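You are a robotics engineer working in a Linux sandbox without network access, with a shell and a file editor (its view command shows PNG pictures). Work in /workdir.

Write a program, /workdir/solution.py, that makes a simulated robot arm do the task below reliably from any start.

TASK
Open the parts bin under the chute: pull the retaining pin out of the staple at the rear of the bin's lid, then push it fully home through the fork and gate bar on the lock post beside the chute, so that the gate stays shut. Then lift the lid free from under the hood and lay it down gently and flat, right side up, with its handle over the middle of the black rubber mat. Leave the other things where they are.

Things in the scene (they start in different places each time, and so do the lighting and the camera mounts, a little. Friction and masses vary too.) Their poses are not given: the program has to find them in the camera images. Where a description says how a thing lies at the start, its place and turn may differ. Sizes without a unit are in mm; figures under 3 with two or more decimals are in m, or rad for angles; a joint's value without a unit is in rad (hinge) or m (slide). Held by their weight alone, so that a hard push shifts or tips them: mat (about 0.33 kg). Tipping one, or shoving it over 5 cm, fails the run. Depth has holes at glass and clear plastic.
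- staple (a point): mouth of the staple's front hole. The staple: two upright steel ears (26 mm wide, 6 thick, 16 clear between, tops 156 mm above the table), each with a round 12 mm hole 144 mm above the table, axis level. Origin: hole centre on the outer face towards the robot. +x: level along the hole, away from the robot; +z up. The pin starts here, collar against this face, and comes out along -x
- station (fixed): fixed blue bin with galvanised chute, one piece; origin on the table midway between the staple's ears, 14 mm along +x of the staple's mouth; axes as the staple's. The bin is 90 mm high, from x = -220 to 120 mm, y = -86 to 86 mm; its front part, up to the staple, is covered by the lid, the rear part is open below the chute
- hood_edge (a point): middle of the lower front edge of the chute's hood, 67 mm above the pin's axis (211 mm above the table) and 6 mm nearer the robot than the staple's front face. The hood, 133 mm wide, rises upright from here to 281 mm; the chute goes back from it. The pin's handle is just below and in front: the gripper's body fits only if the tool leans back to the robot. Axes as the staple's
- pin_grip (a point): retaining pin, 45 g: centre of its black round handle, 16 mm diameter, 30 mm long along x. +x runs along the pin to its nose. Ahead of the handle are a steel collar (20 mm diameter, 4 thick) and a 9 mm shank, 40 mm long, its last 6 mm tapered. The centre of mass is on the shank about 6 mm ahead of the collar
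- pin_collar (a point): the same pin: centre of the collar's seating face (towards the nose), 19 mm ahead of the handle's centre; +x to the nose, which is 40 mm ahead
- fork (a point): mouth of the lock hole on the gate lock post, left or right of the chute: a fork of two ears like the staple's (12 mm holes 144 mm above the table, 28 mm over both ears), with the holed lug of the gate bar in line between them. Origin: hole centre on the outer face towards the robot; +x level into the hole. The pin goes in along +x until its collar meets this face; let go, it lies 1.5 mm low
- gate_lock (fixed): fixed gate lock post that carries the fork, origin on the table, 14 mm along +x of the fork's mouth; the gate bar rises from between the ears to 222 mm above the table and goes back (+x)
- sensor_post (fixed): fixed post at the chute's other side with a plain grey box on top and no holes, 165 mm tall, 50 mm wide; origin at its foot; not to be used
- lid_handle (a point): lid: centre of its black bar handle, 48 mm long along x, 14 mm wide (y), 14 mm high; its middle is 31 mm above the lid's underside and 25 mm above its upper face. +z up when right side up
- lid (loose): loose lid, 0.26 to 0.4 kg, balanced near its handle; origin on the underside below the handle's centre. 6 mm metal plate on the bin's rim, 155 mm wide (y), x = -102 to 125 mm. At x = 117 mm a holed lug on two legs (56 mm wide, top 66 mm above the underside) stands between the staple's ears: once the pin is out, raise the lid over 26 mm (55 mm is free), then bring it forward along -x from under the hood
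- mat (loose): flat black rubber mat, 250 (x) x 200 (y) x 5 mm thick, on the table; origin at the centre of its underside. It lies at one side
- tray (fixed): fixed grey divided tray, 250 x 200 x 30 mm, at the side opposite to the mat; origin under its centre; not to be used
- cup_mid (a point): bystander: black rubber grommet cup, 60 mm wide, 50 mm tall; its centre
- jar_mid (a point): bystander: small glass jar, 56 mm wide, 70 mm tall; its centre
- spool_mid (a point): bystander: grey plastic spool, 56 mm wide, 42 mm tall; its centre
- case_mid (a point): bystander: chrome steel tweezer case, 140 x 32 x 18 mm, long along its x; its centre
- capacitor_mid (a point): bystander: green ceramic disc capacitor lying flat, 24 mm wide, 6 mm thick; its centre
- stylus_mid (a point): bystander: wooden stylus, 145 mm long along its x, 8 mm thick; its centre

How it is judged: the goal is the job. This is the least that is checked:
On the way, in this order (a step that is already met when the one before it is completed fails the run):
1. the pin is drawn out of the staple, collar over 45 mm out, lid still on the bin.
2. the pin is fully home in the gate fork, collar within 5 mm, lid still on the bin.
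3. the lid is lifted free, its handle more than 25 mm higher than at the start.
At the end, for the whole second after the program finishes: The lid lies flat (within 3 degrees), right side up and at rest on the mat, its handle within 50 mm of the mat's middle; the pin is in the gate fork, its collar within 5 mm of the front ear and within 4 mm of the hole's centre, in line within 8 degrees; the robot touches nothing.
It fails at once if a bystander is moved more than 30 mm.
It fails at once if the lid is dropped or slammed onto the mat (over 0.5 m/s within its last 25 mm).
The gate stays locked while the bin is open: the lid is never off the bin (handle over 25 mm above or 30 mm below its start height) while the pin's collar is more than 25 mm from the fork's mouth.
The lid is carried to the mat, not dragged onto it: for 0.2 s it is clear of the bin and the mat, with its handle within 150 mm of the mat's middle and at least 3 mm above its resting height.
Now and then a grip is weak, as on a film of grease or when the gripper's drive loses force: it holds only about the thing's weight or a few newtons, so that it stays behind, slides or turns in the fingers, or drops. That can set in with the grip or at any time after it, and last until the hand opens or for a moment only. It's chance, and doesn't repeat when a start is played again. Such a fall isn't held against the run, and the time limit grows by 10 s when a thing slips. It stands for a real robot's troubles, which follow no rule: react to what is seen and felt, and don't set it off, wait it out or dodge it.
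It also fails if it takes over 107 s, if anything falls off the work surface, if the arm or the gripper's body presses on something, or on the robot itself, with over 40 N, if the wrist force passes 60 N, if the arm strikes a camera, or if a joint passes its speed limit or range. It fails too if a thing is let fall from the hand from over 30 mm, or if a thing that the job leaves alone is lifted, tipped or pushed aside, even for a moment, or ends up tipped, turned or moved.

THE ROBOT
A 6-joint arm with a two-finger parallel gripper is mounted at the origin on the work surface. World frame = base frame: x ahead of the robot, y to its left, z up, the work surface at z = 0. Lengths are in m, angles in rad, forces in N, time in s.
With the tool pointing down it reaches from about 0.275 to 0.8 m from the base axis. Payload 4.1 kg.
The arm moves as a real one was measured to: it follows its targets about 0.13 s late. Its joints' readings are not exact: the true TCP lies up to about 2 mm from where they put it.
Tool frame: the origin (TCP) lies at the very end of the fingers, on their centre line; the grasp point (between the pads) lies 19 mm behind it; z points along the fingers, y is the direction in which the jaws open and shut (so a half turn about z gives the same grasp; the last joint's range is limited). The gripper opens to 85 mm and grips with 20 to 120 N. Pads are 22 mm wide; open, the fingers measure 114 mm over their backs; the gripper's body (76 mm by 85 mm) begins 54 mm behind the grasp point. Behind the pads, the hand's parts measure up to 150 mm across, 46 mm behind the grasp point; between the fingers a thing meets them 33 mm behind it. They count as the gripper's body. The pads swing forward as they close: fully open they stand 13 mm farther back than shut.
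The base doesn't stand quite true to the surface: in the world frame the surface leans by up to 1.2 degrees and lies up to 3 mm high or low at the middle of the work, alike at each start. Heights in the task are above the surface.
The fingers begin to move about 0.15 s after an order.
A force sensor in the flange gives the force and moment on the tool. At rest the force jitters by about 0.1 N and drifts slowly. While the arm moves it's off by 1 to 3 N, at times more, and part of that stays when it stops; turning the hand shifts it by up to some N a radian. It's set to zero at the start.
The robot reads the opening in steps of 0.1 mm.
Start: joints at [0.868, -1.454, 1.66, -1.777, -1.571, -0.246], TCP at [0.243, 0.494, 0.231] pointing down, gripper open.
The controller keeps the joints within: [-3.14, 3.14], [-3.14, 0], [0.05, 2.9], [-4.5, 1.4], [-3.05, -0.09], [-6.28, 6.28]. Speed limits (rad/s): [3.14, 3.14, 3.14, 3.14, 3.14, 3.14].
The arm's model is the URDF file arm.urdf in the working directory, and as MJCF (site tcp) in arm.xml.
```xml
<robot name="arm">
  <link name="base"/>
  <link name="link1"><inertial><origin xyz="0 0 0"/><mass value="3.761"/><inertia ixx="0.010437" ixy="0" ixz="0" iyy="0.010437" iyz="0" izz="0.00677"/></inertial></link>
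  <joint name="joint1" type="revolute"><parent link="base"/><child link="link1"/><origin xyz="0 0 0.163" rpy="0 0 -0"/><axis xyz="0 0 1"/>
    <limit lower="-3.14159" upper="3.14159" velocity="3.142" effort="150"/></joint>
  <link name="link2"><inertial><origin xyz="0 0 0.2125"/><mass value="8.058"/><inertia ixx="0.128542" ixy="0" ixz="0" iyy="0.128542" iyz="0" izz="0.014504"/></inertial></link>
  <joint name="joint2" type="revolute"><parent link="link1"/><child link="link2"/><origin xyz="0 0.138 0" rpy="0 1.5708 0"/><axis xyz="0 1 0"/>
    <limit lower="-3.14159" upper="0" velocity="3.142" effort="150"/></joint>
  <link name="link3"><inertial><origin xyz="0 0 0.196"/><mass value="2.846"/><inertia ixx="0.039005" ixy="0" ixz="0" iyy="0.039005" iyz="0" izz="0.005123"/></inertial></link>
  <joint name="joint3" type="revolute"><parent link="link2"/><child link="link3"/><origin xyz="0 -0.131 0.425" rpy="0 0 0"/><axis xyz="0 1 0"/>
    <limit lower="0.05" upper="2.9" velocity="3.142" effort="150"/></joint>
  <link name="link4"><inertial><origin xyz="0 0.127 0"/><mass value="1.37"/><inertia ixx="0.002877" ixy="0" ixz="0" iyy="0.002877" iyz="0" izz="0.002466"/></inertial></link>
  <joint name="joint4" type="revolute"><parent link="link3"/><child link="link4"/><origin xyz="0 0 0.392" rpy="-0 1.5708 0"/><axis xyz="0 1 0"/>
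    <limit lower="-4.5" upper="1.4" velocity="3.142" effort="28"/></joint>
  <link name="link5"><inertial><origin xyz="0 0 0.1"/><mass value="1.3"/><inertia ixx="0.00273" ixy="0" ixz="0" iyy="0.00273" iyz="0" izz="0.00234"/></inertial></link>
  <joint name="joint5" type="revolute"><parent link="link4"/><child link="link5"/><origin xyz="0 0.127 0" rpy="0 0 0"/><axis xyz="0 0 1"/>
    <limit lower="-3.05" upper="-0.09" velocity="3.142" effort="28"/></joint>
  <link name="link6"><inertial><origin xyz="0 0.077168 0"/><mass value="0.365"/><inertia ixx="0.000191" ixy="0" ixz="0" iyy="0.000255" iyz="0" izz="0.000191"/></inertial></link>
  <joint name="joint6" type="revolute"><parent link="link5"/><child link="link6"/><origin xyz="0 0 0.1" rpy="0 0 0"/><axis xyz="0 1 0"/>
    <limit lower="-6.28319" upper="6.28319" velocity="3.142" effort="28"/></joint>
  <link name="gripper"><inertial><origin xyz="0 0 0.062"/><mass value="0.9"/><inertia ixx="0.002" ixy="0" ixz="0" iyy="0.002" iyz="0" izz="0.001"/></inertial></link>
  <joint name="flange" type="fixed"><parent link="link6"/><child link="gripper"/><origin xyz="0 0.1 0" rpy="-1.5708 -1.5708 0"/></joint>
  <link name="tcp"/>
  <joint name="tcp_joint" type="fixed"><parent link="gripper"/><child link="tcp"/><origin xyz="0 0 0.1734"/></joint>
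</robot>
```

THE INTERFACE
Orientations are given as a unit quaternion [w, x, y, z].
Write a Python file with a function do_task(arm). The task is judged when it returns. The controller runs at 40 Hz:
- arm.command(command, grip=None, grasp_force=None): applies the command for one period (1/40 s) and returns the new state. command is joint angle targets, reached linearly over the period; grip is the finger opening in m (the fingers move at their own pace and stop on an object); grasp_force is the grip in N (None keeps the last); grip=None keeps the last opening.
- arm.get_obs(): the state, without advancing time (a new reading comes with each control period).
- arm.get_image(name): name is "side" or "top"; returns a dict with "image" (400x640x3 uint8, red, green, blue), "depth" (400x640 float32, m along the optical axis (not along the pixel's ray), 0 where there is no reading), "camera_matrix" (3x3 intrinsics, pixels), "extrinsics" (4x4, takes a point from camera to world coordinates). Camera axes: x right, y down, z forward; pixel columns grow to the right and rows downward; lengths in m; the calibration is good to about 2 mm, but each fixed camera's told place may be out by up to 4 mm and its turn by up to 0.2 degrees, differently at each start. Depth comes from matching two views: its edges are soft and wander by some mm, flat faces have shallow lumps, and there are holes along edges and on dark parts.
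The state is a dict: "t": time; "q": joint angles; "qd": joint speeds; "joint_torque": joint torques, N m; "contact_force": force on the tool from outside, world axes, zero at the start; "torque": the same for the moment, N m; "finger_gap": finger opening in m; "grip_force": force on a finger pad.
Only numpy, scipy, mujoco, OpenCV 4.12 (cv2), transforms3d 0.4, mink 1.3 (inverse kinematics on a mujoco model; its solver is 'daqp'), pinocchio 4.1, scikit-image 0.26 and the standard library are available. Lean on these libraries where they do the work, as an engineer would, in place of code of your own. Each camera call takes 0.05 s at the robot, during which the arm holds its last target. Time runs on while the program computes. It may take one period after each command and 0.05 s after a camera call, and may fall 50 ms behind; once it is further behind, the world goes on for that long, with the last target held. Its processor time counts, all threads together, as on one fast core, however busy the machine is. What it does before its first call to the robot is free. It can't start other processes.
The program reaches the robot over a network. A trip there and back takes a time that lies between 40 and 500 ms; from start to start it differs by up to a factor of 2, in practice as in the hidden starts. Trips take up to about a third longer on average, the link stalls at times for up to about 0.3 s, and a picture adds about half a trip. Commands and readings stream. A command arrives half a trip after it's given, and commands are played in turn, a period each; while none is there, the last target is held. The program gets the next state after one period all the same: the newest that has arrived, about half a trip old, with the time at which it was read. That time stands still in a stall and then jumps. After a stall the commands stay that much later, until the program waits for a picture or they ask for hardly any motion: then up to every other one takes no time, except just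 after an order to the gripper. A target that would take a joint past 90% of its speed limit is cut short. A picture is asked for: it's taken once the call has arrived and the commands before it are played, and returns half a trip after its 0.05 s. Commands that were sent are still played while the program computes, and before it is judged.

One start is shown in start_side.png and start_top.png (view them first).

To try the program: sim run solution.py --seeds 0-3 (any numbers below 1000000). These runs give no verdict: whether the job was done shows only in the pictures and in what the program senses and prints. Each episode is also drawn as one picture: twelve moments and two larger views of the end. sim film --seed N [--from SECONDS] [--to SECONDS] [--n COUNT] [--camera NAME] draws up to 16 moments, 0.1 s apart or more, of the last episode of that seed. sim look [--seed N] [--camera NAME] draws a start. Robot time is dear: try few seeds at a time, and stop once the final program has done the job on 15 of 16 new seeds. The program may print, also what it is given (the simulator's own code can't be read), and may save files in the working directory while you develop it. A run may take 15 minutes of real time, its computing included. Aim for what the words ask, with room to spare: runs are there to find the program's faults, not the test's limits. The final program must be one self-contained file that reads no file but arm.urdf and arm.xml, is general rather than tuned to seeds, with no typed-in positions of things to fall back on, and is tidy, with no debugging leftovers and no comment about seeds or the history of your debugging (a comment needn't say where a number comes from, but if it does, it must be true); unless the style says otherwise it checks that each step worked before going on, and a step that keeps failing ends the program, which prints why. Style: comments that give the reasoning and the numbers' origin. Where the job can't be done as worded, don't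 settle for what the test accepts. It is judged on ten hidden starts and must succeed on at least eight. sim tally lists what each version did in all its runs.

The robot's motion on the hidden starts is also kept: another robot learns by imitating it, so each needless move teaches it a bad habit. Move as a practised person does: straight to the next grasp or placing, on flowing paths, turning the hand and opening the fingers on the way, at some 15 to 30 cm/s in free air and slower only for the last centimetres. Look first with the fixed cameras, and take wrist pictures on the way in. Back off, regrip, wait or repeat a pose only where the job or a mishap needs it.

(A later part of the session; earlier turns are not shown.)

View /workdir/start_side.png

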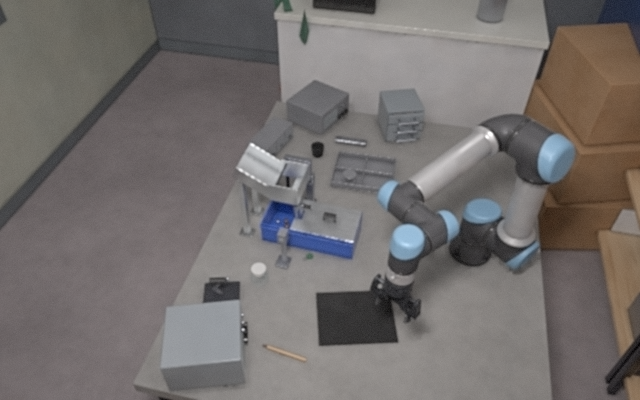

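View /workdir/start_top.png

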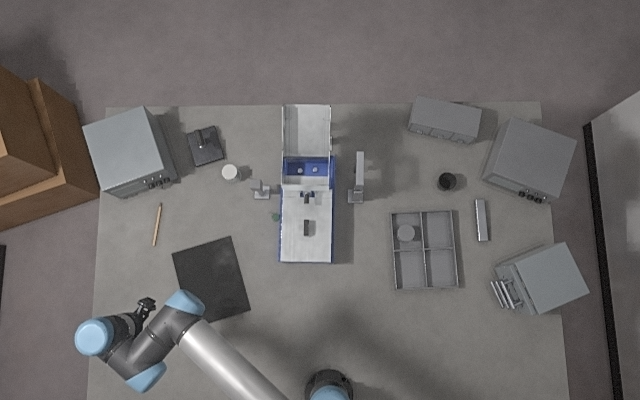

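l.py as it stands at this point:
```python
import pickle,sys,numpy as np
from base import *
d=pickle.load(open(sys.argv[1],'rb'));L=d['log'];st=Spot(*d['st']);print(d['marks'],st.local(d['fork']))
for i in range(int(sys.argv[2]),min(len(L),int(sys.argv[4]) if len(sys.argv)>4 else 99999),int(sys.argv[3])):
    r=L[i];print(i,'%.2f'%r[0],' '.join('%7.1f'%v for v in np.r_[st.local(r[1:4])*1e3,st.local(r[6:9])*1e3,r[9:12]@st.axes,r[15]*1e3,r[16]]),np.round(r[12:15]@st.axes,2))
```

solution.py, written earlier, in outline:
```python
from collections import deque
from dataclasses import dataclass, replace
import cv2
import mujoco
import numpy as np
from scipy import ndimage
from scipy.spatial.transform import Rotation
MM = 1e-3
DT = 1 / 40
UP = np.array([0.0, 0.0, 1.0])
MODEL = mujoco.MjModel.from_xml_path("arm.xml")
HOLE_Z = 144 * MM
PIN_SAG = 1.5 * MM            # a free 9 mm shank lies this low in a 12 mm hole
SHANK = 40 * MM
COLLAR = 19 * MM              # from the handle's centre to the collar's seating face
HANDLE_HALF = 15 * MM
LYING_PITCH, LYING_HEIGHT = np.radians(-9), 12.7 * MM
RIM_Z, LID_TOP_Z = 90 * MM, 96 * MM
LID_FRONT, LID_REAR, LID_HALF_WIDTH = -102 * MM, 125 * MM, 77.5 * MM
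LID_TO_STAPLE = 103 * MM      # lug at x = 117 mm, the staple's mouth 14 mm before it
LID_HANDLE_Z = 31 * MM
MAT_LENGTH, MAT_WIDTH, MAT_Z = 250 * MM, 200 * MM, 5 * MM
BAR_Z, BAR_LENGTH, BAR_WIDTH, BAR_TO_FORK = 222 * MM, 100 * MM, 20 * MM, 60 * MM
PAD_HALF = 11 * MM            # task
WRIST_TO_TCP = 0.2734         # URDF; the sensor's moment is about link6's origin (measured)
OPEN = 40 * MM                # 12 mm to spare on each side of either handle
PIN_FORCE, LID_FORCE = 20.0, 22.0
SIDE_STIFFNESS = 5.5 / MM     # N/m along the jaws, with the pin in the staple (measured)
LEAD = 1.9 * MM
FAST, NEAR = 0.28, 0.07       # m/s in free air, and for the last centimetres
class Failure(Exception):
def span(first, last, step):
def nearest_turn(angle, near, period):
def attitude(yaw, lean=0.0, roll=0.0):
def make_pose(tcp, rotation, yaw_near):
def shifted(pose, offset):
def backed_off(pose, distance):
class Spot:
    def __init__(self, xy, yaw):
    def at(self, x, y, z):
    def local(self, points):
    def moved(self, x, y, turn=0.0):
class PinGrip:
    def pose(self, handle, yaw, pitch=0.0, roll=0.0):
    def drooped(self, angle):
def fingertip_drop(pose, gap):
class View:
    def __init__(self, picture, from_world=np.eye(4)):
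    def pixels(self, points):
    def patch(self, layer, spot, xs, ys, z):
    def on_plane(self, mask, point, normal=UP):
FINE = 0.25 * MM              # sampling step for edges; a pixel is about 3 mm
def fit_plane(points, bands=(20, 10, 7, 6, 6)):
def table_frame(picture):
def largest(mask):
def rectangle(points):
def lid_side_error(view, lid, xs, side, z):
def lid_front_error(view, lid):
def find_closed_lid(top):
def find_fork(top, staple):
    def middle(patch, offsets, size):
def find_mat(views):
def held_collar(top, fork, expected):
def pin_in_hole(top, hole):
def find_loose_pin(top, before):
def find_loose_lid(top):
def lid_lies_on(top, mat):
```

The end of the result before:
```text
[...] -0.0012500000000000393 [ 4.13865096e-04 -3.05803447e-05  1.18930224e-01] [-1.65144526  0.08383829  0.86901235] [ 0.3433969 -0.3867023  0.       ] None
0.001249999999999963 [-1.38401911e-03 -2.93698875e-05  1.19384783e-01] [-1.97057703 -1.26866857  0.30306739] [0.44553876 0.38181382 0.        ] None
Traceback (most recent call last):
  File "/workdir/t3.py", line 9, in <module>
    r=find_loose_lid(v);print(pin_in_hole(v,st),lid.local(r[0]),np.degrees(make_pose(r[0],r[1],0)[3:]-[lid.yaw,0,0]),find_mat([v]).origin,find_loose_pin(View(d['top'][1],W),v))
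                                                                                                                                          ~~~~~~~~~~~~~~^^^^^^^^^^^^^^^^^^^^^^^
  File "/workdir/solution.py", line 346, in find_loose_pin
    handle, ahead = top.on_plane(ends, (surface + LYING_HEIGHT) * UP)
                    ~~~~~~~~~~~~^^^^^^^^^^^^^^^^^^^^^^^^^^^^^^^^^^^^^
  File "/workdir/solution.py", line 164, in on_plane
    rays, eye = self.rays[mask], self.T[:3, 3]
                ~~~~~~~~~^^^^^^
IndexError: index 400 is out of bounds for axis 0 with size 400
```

```bash
cd /workdir; cat solution.py harness.txt > dev.py; sim run dev.py --seeds 0-3
```

```text
seed 0: ran (30.51 s, 0.12 s of it while the program computed)
  peaks (forces smoothed over 0.04 s; joint_speed as a share of its limit): {'wrist_N': 34.72, 'joint_speed': 0.49}
  printed:
      [0.0-0.0 #0] recentre[-4.2, -1.2, 0.0] -> None
      [0.0-0.0 #0] pin_in_hole -> -1.3
      [0.0-4.5 #0] grasp_in_hole -> True
      [4.5-6.4 #152] draw_pin -> True
      [6.4-6.4 #228] held_collar -> -55.5
      [6.4-11.2 #228] feel(70.0,) -> (54.8, '.')
      [6.4-11.6 #228] push_home -> (np.True_, 143.8)
      [13.7-13.7 #506] pin_in_hole -> 1.5
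    the pin is home in the gate fork
      [13.7-13.7 #506] find_mat -> ([343.4, -386.7], -22.5)
      [13.7-15.8 #506] carry_lid -> False
    the lid is not on the mat - looking for it
      [17.9-17.9 #658] find_loose_lid -> ([475.8, 2.2, 119.6], '.')
      [24.6-27.2 #907] feel(28.0,) -> (9.1, '.')
      [20.6-27.7 #749] carry_lid -> True
      [28.4-28.4 #1062] lid_lies_on -> True
    the lid lies on the mat
    34582601 weak samples 2 (np.float64(21.2167), np.float64(27.6917))
seed 1: ran (24.09 s, 0.07 s of it while the program computed)
  peaks (forces smoothed over 0.04 s; joint_speed as a share of its limit): {'wrist_N': 33.9, 'joint_speed': 0.52}
  printed:
      [0.0-0.0 #0] recentre[0.9, -5.0, 0.0] -> None
      [0.0-0.0 #0] pin_in_hole -> 1.2
      [4.7-4.7 #156] recentre[0.3, -1.6, -0.0] -> None
      [0.0-4.9 #0] grasp_in_hole -> True
      [4.9-6.8 #164] draw_pin -> True
      [6.8-6.8 #241] held_collar -> -58.0
      [6.8-12.8 #241] feel(70.0,) -> (57.4, '.')
      [6.8-13.2 #241] push_home -> (np.True_, 139.4)
      [15.5-15.5 #567] pin_in_hole -> -0.0
    the pin is home in the gate fork
      [15.5-15.5 #567] find_mat -> ([445.5, 381.8], 9.7)
      [19.8-21.0 #723] feel(23.5,) -> (4.1, '.')
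      [15.5-21.4 #567] carry_lid -> True
      [22.2-22.2 #818] lid_lies_on -> True
    the lid lies on the mat
    33098721 weak samples 1 (np.float64(13.5917), np.float64(13.5917))
seed 2: ran (21.83 s, 0.08 s of it while the program computed)
  peaks (forces smoothed over 0.04 s; joint_speed as a share of its limit): {'wrist_N': 44.23, 'joint_speed': 0.46}
  printed:
      [0.0-0.0 #0] recentre[1.5, 3.0, 0.0] -> None
      [0.0-0.0 #0] pin_in_hole -> 0.2
      [4.5-4.5 #156] recentre[-0.5, -3.1, -0.0] -> None
      [0.0-4.8 #0] grasp_in_hole -> True
      [4.8-6.7 #166] draw_pin -> True
      [6.7-6.7 #243] held_collar -> -55.5
      [6.7-11.6 #243] feel(70.0,) -> (55.7, '.')
      [6.7-12.0 #243] push_home -> (np.True_, 134.6)
      [14.2-14.2 #531] pin_in_hole -> 1.7
    the pin is home in the gate fork
      [14.2-14.2 #531] find_mat -> ([392.3, -319.0], -6.8)
      [18.0-18.8 #669] feel(23.5,) -> (2.8, '.')
      [14.2-19.2 #531] carry_lid -> True
      [20.0-20.0 #747] lid_lies_on -> True
    the lid lies on the mat
    34068816 weak samples 3 (np.float64(4.3917), np.float64(19.1667))
seed 3: ran (31.82 s, 0.12 s of it while the program computed)
  peaks (forces smoothed over 0.04 s; joint_speed as a share of its limit): {'wrist_N': 47.11, 'joint_speed': 0.5}
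  printed:
      [0.0-0.0 #0] recentre[-0.7, 1.0, 0.0] -> None
      [0.0-0.0 #0] pin_in_hole -> -0.3
      [0.0-5.0 #0] grasp_in_hole -> True
      [5.0-7.0 #166] draw_pin -> True
      [7.0-7.0 #242] held_collar -> -56.5
      [7.0-9.7 #242] feel(70.0,) -> (16.5, '.')
      [7.0-10.1 #242] push_home -> (np.False_, 129.9)
    the pin did not go home
    its nose hangs 14 mm low - levelling it
      [11.6-11.6 #404] held_collar -> -56.0
      [11.6-16.6 #404] feel(70.0,) -> (53.0, '.')
      [11.6-17.0 #404] push_home -> (np.True_, 133.5)
      [19.5-19.5 #697] pin_in_hole -> 2.7
    the pin is home in the gate fork
      [19.5-19.5 #697] find_mat -> ([497.1, 311.3], -14.2)
      [23.7-24.4 #845] feel(23.5,) -> (2.1, '.')
      [19.5-24.9 #697] carry_lid -> True
      [25.7-25.7 #923] lid_lies_on -> False
    the lid is not on the mat - looking for it
      [29.8-29.8 #1067] find_loose_lid -> ([496.4, 306.5, 35.8], '.')
    the lid lies on the mat
    35396255 weak samples 2 (np.float64(4.9167), np.float64(24.8833))
seed 0 drawn, picture: /workdir/pics/film_12_0.png
seed 1 drawn, picture: /workdir/pics/film_12_1.png
seed 2 drawn, picture: /workdir/pics/film_12_2.png
seed 3 drawn, picture: /workdir/pics/film_12_3.png
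4 run
```

View /workdir/pics/film_12_0.png

```bash
cd /workdir; cat > l.py <<'E'
import pickle,sys,numpy as np
from solution import *
d=pickle.load(open('data/r%s.pk'%sys.argv[1],'rb'));L=d['log'];st=Spot(*d['st']);print(st.local(d['fork']))
for i in range(int(sys.argv[2]),min(len(L),int(sys.argv[3])),int(sys.argv[4])):
    r=L[i];print(i,'%.2f'%r[0],' '.join('%6.1f'%v for v in np.r_[st.local(r[1:4])*1e3,st.local(r[6:9])*1e3,r[9:12]@st.axes,r[15]*1e3,r[16]]))
E
python3 l.py 34582601 500 590 4; python3 l.py 35396255 150 400 5;python3 l.py 35396255 560 630 4; python3 l.py 35396255 840 900 3;  python3 l.py 34068816 400 460 3; python3 l.py 34068816 660 720 3
```

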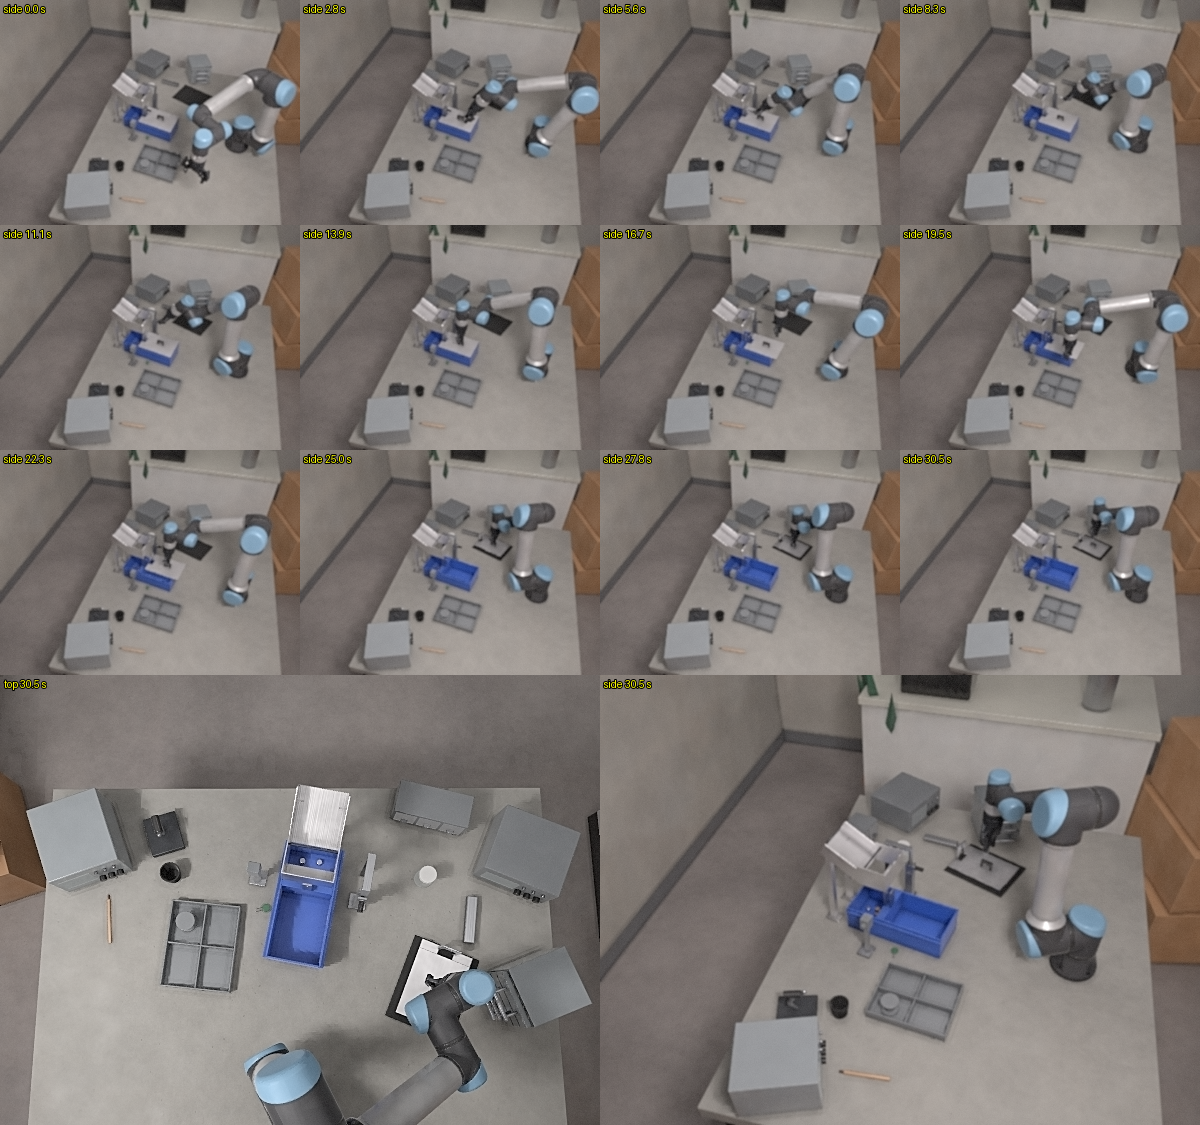

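```text
[-0.00715341 -0.15227318  0.        ]
500 13.62 -103.0   -0.0  109.3 -102.8   -0.2  132.5    4.0   -3.7   -0.9   40.0    0.0
504 13.72 -103.0   -0.0  109.0 -103.0   -0.0  123.1    3.8   -3.4   -0.2   40.0    0.0
508 14.18 -103.0   -0.0  109.0 -103.0   -0.0  109.1    4.1   -3.1    0.2   27.9    0.0
512 14.28 -103.0   -0.0  109.0 -103.0    0.0  109.0    5.8   -2.2   -0.4   13.4   24.6
516 14.38 -103.0   -0.0  109.0 -102.9    0.0  109.1    4.0   -3.3    1.6   13.4   25.1
520 14.48 -103.0   -0.0  109.9 -103.0   -0.0  109.1    4.1   -3.3    1.4   13.4   25.1
524 14.57 -103.0   -0.0  114.3 -102.9    0.0  109.1    4.2   -3.4    1.8   13.4   25.1
528 14.68 -103.0   -0.0  122.8 -102.9    0.0  109.1    4.9   -3.4   -0.0   13.4   25.0
532 14.78 -103.0   -0.0  132.7 -103.2    0.0  109.3    4.6   -3.4   -3.3   13.4   24.5
536 14.88 -103.3    0.0  142.6 -103.3    0.0  110.9    4.3   -4.0   -5.2   13.4   24.4
540 14.96 -107.6    0.0  150.2 -103.4    0.0  115.0    4.1   -3.4   -4.3   13.4   24.4
544 15.08 -119.6    0.0  153.5 -103.3    0.0  123.8    3.7   -2.7   -4.2   13.4   24.4
548 15.18 -136.7    0.0  154.0 -103.3    0.0  134.2    4.6   -3.0   -3.8   13.4   24.4
552 15.28 -154.7    0.0  154.0 -104.6   -0.0  143.4    5.8   -3.5   -4.1   13.4   24.4
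556 15.38 -172.7    0.0  154.0 -110.2   -0.1  149.5    6.0   -4.2   -3.4   13.4   24.4
560 15.48 -190.1   -1.0  154.0 -123.9   -0.0  152.8    4.8   -3.8   -1.0   13.4   22.8
564 15.56 -202.8   -9.3  154.0 -139.0   -0.0  153.7    5.4   -4.5   -0.1   10.5    0.0
568 15.67 -207.2  -24.4  154.0 -155.1   -0.0  154.1    6.1   -3.2   -0.7    0.0    0.0
572 15.78 -207.7  -29.6  154.0 -174.4   -0.2  154.2    4.8   -2.4   -0.4    0.0    0.0
576 15.87 -207.7  -29.6  154.3 -190.7   -2.9  154.2    4.5   -1.1   -0.7    0.0    0.0
580 15.98 -207.7  -29.6  157.8 -202.1  -13.8  154.2    4.1   -3.2   -0.2    0.0    0.0
584 16.08 -207.7  -29.6  167.8 -206.0  -23.8  154.1    5.0   -4.1   -0.4    0.0    0.0
588 16.18 -207.7  -29.6  182.2 -207.3  -28.3  154.2    4.4   -3.4   -0.4    3.6    0.0
[ 0.00309046 -0.15112703  0.        ]
150 4.67  -19.5   -0.0  136.0  -20.0    0.0  136.5   -0.1   -0.8    0.3   40.0    0.0
155 4.79  -19.5   -0.0  136.0  -19.6    0.0  136.0   -0.4   -0.7    0.4   34.1    0.0
160 4.92  -19.5   -0.0  136.0  -19.5    0.0  136.0   -1.1    1.1    0.4   15.5    8.7
165 5.03  -19.5   -0.0  136.0  -19.5    0.1  136.0   -1.5    0.4    1.3   14.7   22.1
170 5.17  -20.8   -0.0  136.0  -19.5    0.1  136.1   -1.9    0.1    1.4   14.7   22.1
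175 5.27  -27.4    0.0  136.1  -19.5    0.1  136.1   -1.5    0.2    1.2   14.7   22.1
180 5.43  -36.1   -0.0  136.2  -19.5    0.1  136.1   -1.6    0.3    1.5   14.7   22.1
185 5.56  -44.9   -0.0  136.4  -19.7    0.1  136.1    0.6    0.1    0.7   14.7   22.1
190 5.67  -53.6   -0.0  136.5  -21.9    0.1  136.1    0.6   -0.6    1.0   14.7   22.0
195 5.81  -62.4   -0.0  136.6  -28.9    0.1  136.1    0.6   -1.0    0.0   14.7   21.9
200 5.92  -70.9   -1.6  139.2  -37.0    0.0  136.2   -0.5   -0.7   -0.7   14.7   21.8
205 6.06  -78.3   -8.9  147.2  -45.6   -0.0  136.3   -0.2   -1.5    0.3   14.7   21.8
210 6.17  -80.3  -27.0  149.7  -54.3   -0.0  136.5    0.2   -1.7   -0.1   14.7   21.8
215 6.30  -78.8  -51.6  147.4  -63.1   -0.2  136.8    0.3   -0.9   -0.4   14.7   21.8
220 6.42  -77.2  -76.4  144.9  -71.5   -2.7  140.4    0.4   -0.6   -1.1   14.7   21.8
225 6.53  -75.6 -101.2  142.4  -77.2   -9.7  146.3   -1.2    0.5    0.4   14.7   21.8
230 6.67  -74.0 -126.0  140.0  -79.4  -29.9  148.8   -0.2    0.5   -0.1   14.7   21.8
235 6.78  -72.7 -146.2  138.0  -78.5  -51.9  147.2    1.0   -0.4   -0.8   14.7   21.8
240 6.92  -72.4 -151.1  137.5  -77.3  -71.6  145.3    0.3   -0.6   -0.2   14.7   21.8
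245 7.62  -71.2 -151.1  137.5  -72.4 -151.1  137.4    0.0   -0.9   -0.7   14.5   21.0
250 7.77  -68.0 -151.1  137.5  -72.4 -151.1  137.4    0.0   -0.7   -0.5   14.5   21.0
255 7.88  -64.9 -151.1  137.5  -72.4 -151.1  137.4   -0.1   -0.9   -0.2   14.5   21.0
260 8.00  -61.8 -151.1  137.5  -72.2 -151.1  137.4   -0.6   -0.6   -0.3   14.5   21.0
265 8.13  -59.3 -151.1  137.5  -70.1 -151.1  137.5   -0.8   -1.5   -0.3   14.5   21.0
270 8.25  -58.2 -151.1  137.5  -67.1 -151.1  137.4   -0.5   -0.7   -0.7   14.5   21.0
275 8.38  -57.8 -151.1  137.5  -64.7 -151.1  137.4   -0.7   -1.5    0.2   14.5   21.0
280 8.52  -57.6 -151.1  137.5  -61.4 -151.1  137.4    0.1   -1.0   -0.4   14.5   21.0
285 8.62  -57.6 -151.1  137.5  -59.6 -151.1  137.4   -0.6   -0.6   -0.8   14.5   21.0
290 8.78  -57.1 -151.1  137.5  -58.3 -151.1  137.4   -0.6   -0.5   -0.5   14.5   21.0
295 8.90  -56.4 -151.1  137.5  -57.8 -151.1  137.4   -0.5   -0.8   -0.7   14.5   21.0
300 9.03  -56.1 -151.1  137.5  -57.6 -151.1  137.4   -0.4   -0.8   -0.6   14.5   21.0
305 9.11  -55.8 -151.1  137.5  -57.5 -151.1  137.4   -0.5   -0.3   -0.6   14.5   21.0
310 9.26  -55.5 -151.1  137.5  -57.0 -151.1  137.4   -0.7   -0.8   -0.2   14.5   21.0
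315 9.40  -55.0 -151.1  137.5  -56.4 -151.1  137.4   -1.2   -1.0   -0.3   14.5   21.0
320 9.52  -54.5 -151.1  137.5  -56.1 -151.1  137.3   -3.9   -0.7   -0.1   14.5   21.1
325 9.65  -54.3 -151.1  137.5  -55.9 -151.2  137.2   -7.6   -0.8    0.3   14.5   21.3
330 9.78  -54.3 -151.1  137.5  -55.7 -151.3  137.0  -12.7   -0.5    1.7   14.5   21.5
335 9.90  -54.3 -151.1  137.5  -55.5 -151.4  136.8  -17.3   -0.4    2.5   14.5   21.7
340 10.00  -54.3 -151.1  137.5  -55.4 -151.4  136.7  -21.0   -0.2    2.6   14.5   21.8
345 10.14  -55.4 -151.1  137.5  -55.3 -151.5  136.6  -22.4    0.0    3.2   14.5   21.9
350 10.24  -57.3 -151.1  137.5  -55.3 -151.5  136.6  -21.9   -0.1    3.0   14.5   21.9
355 10.39  -57.5 -151.1  137.5  -55.3 -151.5  136.6  -22.4    0.1    3.2   14.5   21.9
360 10.51  -59.9 -151.1  137.5  -55.4 -151.5  136.6  -14.6   -0.5    2.1   14.5   21.5
365 10.65  -65.4 -151.1  137.5  -56.5 -151.2  137.4   -0.6   -0.9   -0.9   14.5   21.0
370 10.78  -70.4 -151.1  137.5  -57.2 -151.1  137.4   -0.0   -1.0   -0.8   14.5   21.0
375 10.90  -72.3 -151.1  137.5  -58.7 -151.1  137.4    0.2   -1.4   -0.7   14.5   21.0
380 11.03  -72.4 -151.1  137.5  -62.2 -151.1  137.4    0.4   -1.1   -0.2   14.5   21.0
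385 11.08  -72.3 -151.1  137.5  -65.6 -151.1  137.4    0.7   -0.6   -1.0   14.5   21.0
390 11.27  -71.7 -151.1  137.5  -70.8 -151.2  137.6   -0.2   -1.2   -0.8   14.5   21.0
395 11.38  -71.0 -151.1  137.6  -72.1 -151.1  137.5    0.1   -0.9   -0.5   14.5   21.0
[ 0.00309046 -0.15112703  0.        ]
560 16.06  -19.9 -151.1  137.6  -32.0 -151.1  137.5   -1.1   -1.3   -1.0   14.5   21.0
564 16.16  -17.7 -151.1  137.6  -29.1 -151.1  137.4   -0.8   -0.7   -0.8   14.5   21.0
568 16.28  -16.5 -151.1  137.6  -27.0 -151.1  137.4   -0.4   -1.2    0.1   14.5   21.1
572 16.38  -16.0 -151.1  137.6  -24.3 -151.1  137.4   -0.8   -1.4   -0.2   14.5   21.1
576 16.48  -15.7 -151.1  137.6  -21.8 -151.1  137.4   -0.9   -1.0   -0.2   14.5   21.0
580 16.57  -15.6 -151.1  137.6  -19.4 -151.1  137.4   -0.4   -0.7   -0.1   14.5   21.0
584 16.68  -15.5 -151.1  137.6  -17.7 -151.2  137.3  -28.1    1.7    6.0   14.5   22.7
588 16.77  -15.5 -151.1  137.6  -17.3 -151.5  136.8  -33.3    1.3    4.7   14.5   22.5
592 16.88  -15.5 -151.1  137.6  -16.9 -151.7  136.8  -40.3    3.9    8.6   14.5   23.5
596 16.97  -15.5 -151.1  137.6  -16.7 -151.6  136.7  -44.7    4.5    9.7   14.5   23.7
600 17.08  -15.5 -151.1  137.6  -16.6 -151.6  136.7  -46.1    5.3   10.1   14.5   23.8
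604 17.18  -15.5 -151.1  137.6  -16.6 -151.6  136.7  -46.3    5.5   10.1   14.5   23.8
608 17.28  -15.5 -151.1  137.6  -16.6 -151.6  136.7  -46.5    5.0    9.9   14.5   23.8
612 17.37  -15.5 -151.1  137.6  -16.6 -151.6  136.7  -46.6    5.2   10.2   14.5   23.8
616 17.48  -15.5 -151.1  137.6  -16.6 -151.6  136.7  -46.4    5.1   10.2   14.5   23.8
620 17.57  -15.6 -151.1  137.6  -15.7 -151.3  137.6   -0.7   -0.9    0.2   27.8    0.0
624 17.68  -17.3 -151.1  139.1  -15.5 -151.2  137.6   -0.4   -1.0    0.5   39.9    0.0
628 17.76  -23.7 -151.1  144.5  -15.5 -151.1  137.6   -0.1   -0.8    0.0   40.0    0.0
[ 0.00309046 -0.15112703  0.        ]
840 23.63 -133.9  382.4   27.8 -134.3  382.2   62.7    0.5   -1.4   -3.3   13.3   24.0
843 23.71 -133.9  382.4   27.5 -134.3  382.3   52.3   -0.1   -1.7   -3.7   13.3   24.0
846 23.79 -133.9  382.4   27.1 -134.2  382.3   44.7    0.2   -0.8   -3.8   13.3   24.0
849 23.86 -133.9  382.4   26.1 -134.2  382.3   39.6    0.5   -0.5   -3.5   13.3   24.0
852 23.93 -133.9  382.4   25.5 -134.2  382.3   35.2    0.0   -0.3   -3.1   13.3   24.0
855 24.01 -133.9  382.4   25.1 -134.2  382.3   30.9    0.5   -1.1   -3.4   13.3   24.0
858 24.05 -133.9  382.4   24.9 -134.2  382.3   29.4    0.8   -1.2   -3.2   13.3   24.0
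861 24.16 -133.9  382.4   24.8 -134.2  382.3   27.6    0.2   -1.6   -3.6   13.3   24.0
864 24.23 -133.9  382.4   24.7 -134.2  382.3   26.9   -0.0   -1.0   -3.1   13.3   24.0
867 24.30 -133.9  382.4   24.6 -134.2  382.3   26.3   -0.3   -1.0   -3.0   13.3   24.0
870 24.38 -133.9  382.4   24.3 -134.2  382.3   25.5   -5.0   -2.6    7.0   13.3   25.2
873 24.46 -133.9  382.4   24.1 -134.1  382.4   25.4   -7.9   -4.0   11.6   13.3   25.8
876 24.53 -133.9  382.4   24.1 -134.1  382.4   25.4   -9.1   -4.9   14.7   13.3   26.1
879 24.61 -133.9  382.4   24.1 -134.1  382.4   25.4  -10.4   -5.2   15.8   13.3   26.3
882 24.69 -133.9  382.4   24.1 -134.1  382.4   25.4  -11.4   -5.7   17.8   13.3   26.6
885 24.74 -133.9  382.4   24.1 -134.1  382.4   25.3  -13.3   -6.9   21.1   13.3   27.0
888 24.82 -133.9  382.4   24.1 -134.1  382.4   25.3  -15.4   -7.6   25.0   13.3   27.5
891 24.91 -133.9  382.4   24.1 -134.0  382.4   25.2    0.1   -1.2   -0.5   16.9    0.0
894 24.99 -133.9  382.4   24.5 -133.9  382.4   24.4   -0.3   -0.7   -0.2   29.1    0.0
897 25.05 -133.9  382.4   27.3 -133.9  382.4   24.2   -0.1   -0.8    0.1   37.8    0.0
[ 0.00344559 -0.15465679  0.        ]
400 10.98  -16.9 -154.7  137.5  -21.6 -154.7  137.5   -1.6   -1.5   -0.7   15.0   19.4
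403 11.06  -16.8 -154.7  137.5  -19.7 -154.7  137.5   -1.8   -2.0   -0.5   15.0   19.4
406 11.12  -16.7 -154.7  137.5  -18.6 -154.7  137.4   -1.8   -1.8   -0.2   15.0   19.4
409 11.22  -16.5 -154.7  137.5  -17.9 -154.8  137.4   -2.1   -1.5   -0.3   15.0   19.4
412 11.28  -16.1 -154.7  137.5  -17.4 -154.8  137.4   -2.2   -1.6   -0.0   15.0   19.4
415 11.36  -15.8 -154.7  137.5  -17.1 -154.8  137.4   -2.2   -2.4   -0.5   15.0   19.4
418 11.44  -15.5 -154.7  137.5  -16.9 -154.8  137.4   -2.1   -2.4   -0.5   15.0   19.4
421 11.51  -15.2 -154.7  137.5  -16.7 -154.8  137.4   -2.2   -2.1   -0.3   15.0   19.4
424 11.59  -14.9 -154.7  137.5  -16.4 -154.8  137.4   -8.1   -2.1    0.6   15.0   19.6
427 11.66  -14.9 -154.7  137.5  -16.3 -154.9  137.2  -14.0   -2.2    2.2   15.0   19.9
430 11.74  -14.9 -154.7  137.5  -16.2 -154.9  137.0  -13.0   -3.8    2.5   15.0   19.7
433 11.80  -14.9 -154.7  137.5  -16.0 -155.1  136.9  -22.5   -2.6    5.1   15.0   20.2
436 11.88  -14.9 -154.7  137.5  -15.9 -155.1  136.8  -26.6   -3.3    5.8   15.0   20.4
439 11.97  -14.9 -154.7  137.5  -15.9 -155.2  136.7  -24.2   -4.0    4.6   15.0   20.1
442 12.04  -14.9 -154.7  137.5  -15.8 -155.3  136.8  -25.9   -3.9    5.6   15.0   20.3
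445 12.11  -14.9 -154.7  137.5  -15.7 -155.2  136.8  -25.9   -3.3    5.5   15.0   20.3
448 12.19  -14.9 -154.7  137.5  -15.7 -155.2  136.8  -26.2   -3.1    5.7   15.0   20.3
451 12.27  -14.9 -154.7  137.5  -15.7 -155.2  136.8  -25.7   -3.4    6.0   15.0   20.3
454 12.32  -14.9 -154.7  137.5  -15.7 -155.2  136.7  -26.0   -3.5    5.6   15.0   20.3
457 12.40  -14.9 -154.7  137.5  -15.7 -155.2  136.8   -0.9   -0.7    1.0   19.7    0.0
[ 0.00344559 -0.15465679  0.        ]
660 17.82 -194.8 -300.8   29.5 -195.0 -300.4   71.4   -0.1   -1.0   -3.8   13.4   24.1
663 17.89 -194.8 -300.8   27.9 -195.0 -300.6   59.8   -1.2   -1.3   -4.2   13.4   24.1
666 17.97 -194.8 -300.8   27.5 -195.1 -300.6   51.0   -1.1   -1.0   -3.7   13.4   24.1
669 18.04 -194.8 -300.8   27.4 -195.1 -300.6   43.7   -1.3   -1.9   -2.9   13.4   24.1
672 18.12 -194.8 -300.8   26.4 -195.0 -300.6   38.2   -1.0   -0.6   -3.2   13.4   24.1
675 18.19 -194.8 -300.8   25.6 -195.0 -300.6   34.9   -0.2   -1.2   -3.3   13.4   24.1
678 18.27 -194.8 -300.8   25.2 -195.0 -300.6   30.2   -0.6   -0.4   -3.3   13.4   24.1
681 18.34 -194.8 -300.8   24.9 -195.1 -300.6   28.4   -0.5   -0.8   -3.5   13.4   24.1
684 18.43 -194.8 -300.8   24.8 -195.0 -300.6   27.4   -1.5   -0.9   -2.8   13.4   24.1
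687 18.50 -194.8 -300.8   24.7 -195.0 -300.7   26.5   -1.3   -0.2   -3.4   13.4   24.1
690 18.56 -194.8 -300.8   24.4 -195.0 -300.6   25.7   -1.3   -0.7   -3.3   13.4   24.1
693 18.64 -194.8 -300.8   24.1 -195.0 -300.7   25.3   -1.6   -0.7   -2.2   13.4   24.2
696 18.73 -194.8 -300.8   23.7 -195.0 -300.7   24.9   -1.7   -0.9   -1.5   13.4   24.3
699 18.79 -194.8 -300.8   23.3 -195.0 -300.7   24.7   -5.2    1.7    6.2   13.4   25.2
702 18.85 -194.8 -300.8   23.2 -195.0 -300.7   24.7   -7.7    3.6   11.9   13.4   26.0
705 18.93 -194.8 -300.8   23.2 -194.9 -300.8   24.6  -12.4    7.2   22.5   13.4   27.3
708 18.97 -194.8 -300.8   23.2 -194.9 -300.8   24.5  -14.3    9.3   26.5   13.4   27.9
711 18.97 -194.8 -300.8   23.2 -194.9 -300.8   24.5  -14.3    9.3   26.5   13.4   27.9
714 19.17 -194.8 -300.8   23.2 -194.9 -300.8   24.5   -9.8    5.4   13.6   14.0    8.4
717 19.23 -194.8 -300.8   23.4 -194.7 -300.9   23.8   -0.9   -1.0    0.2   23.0    0.0
```

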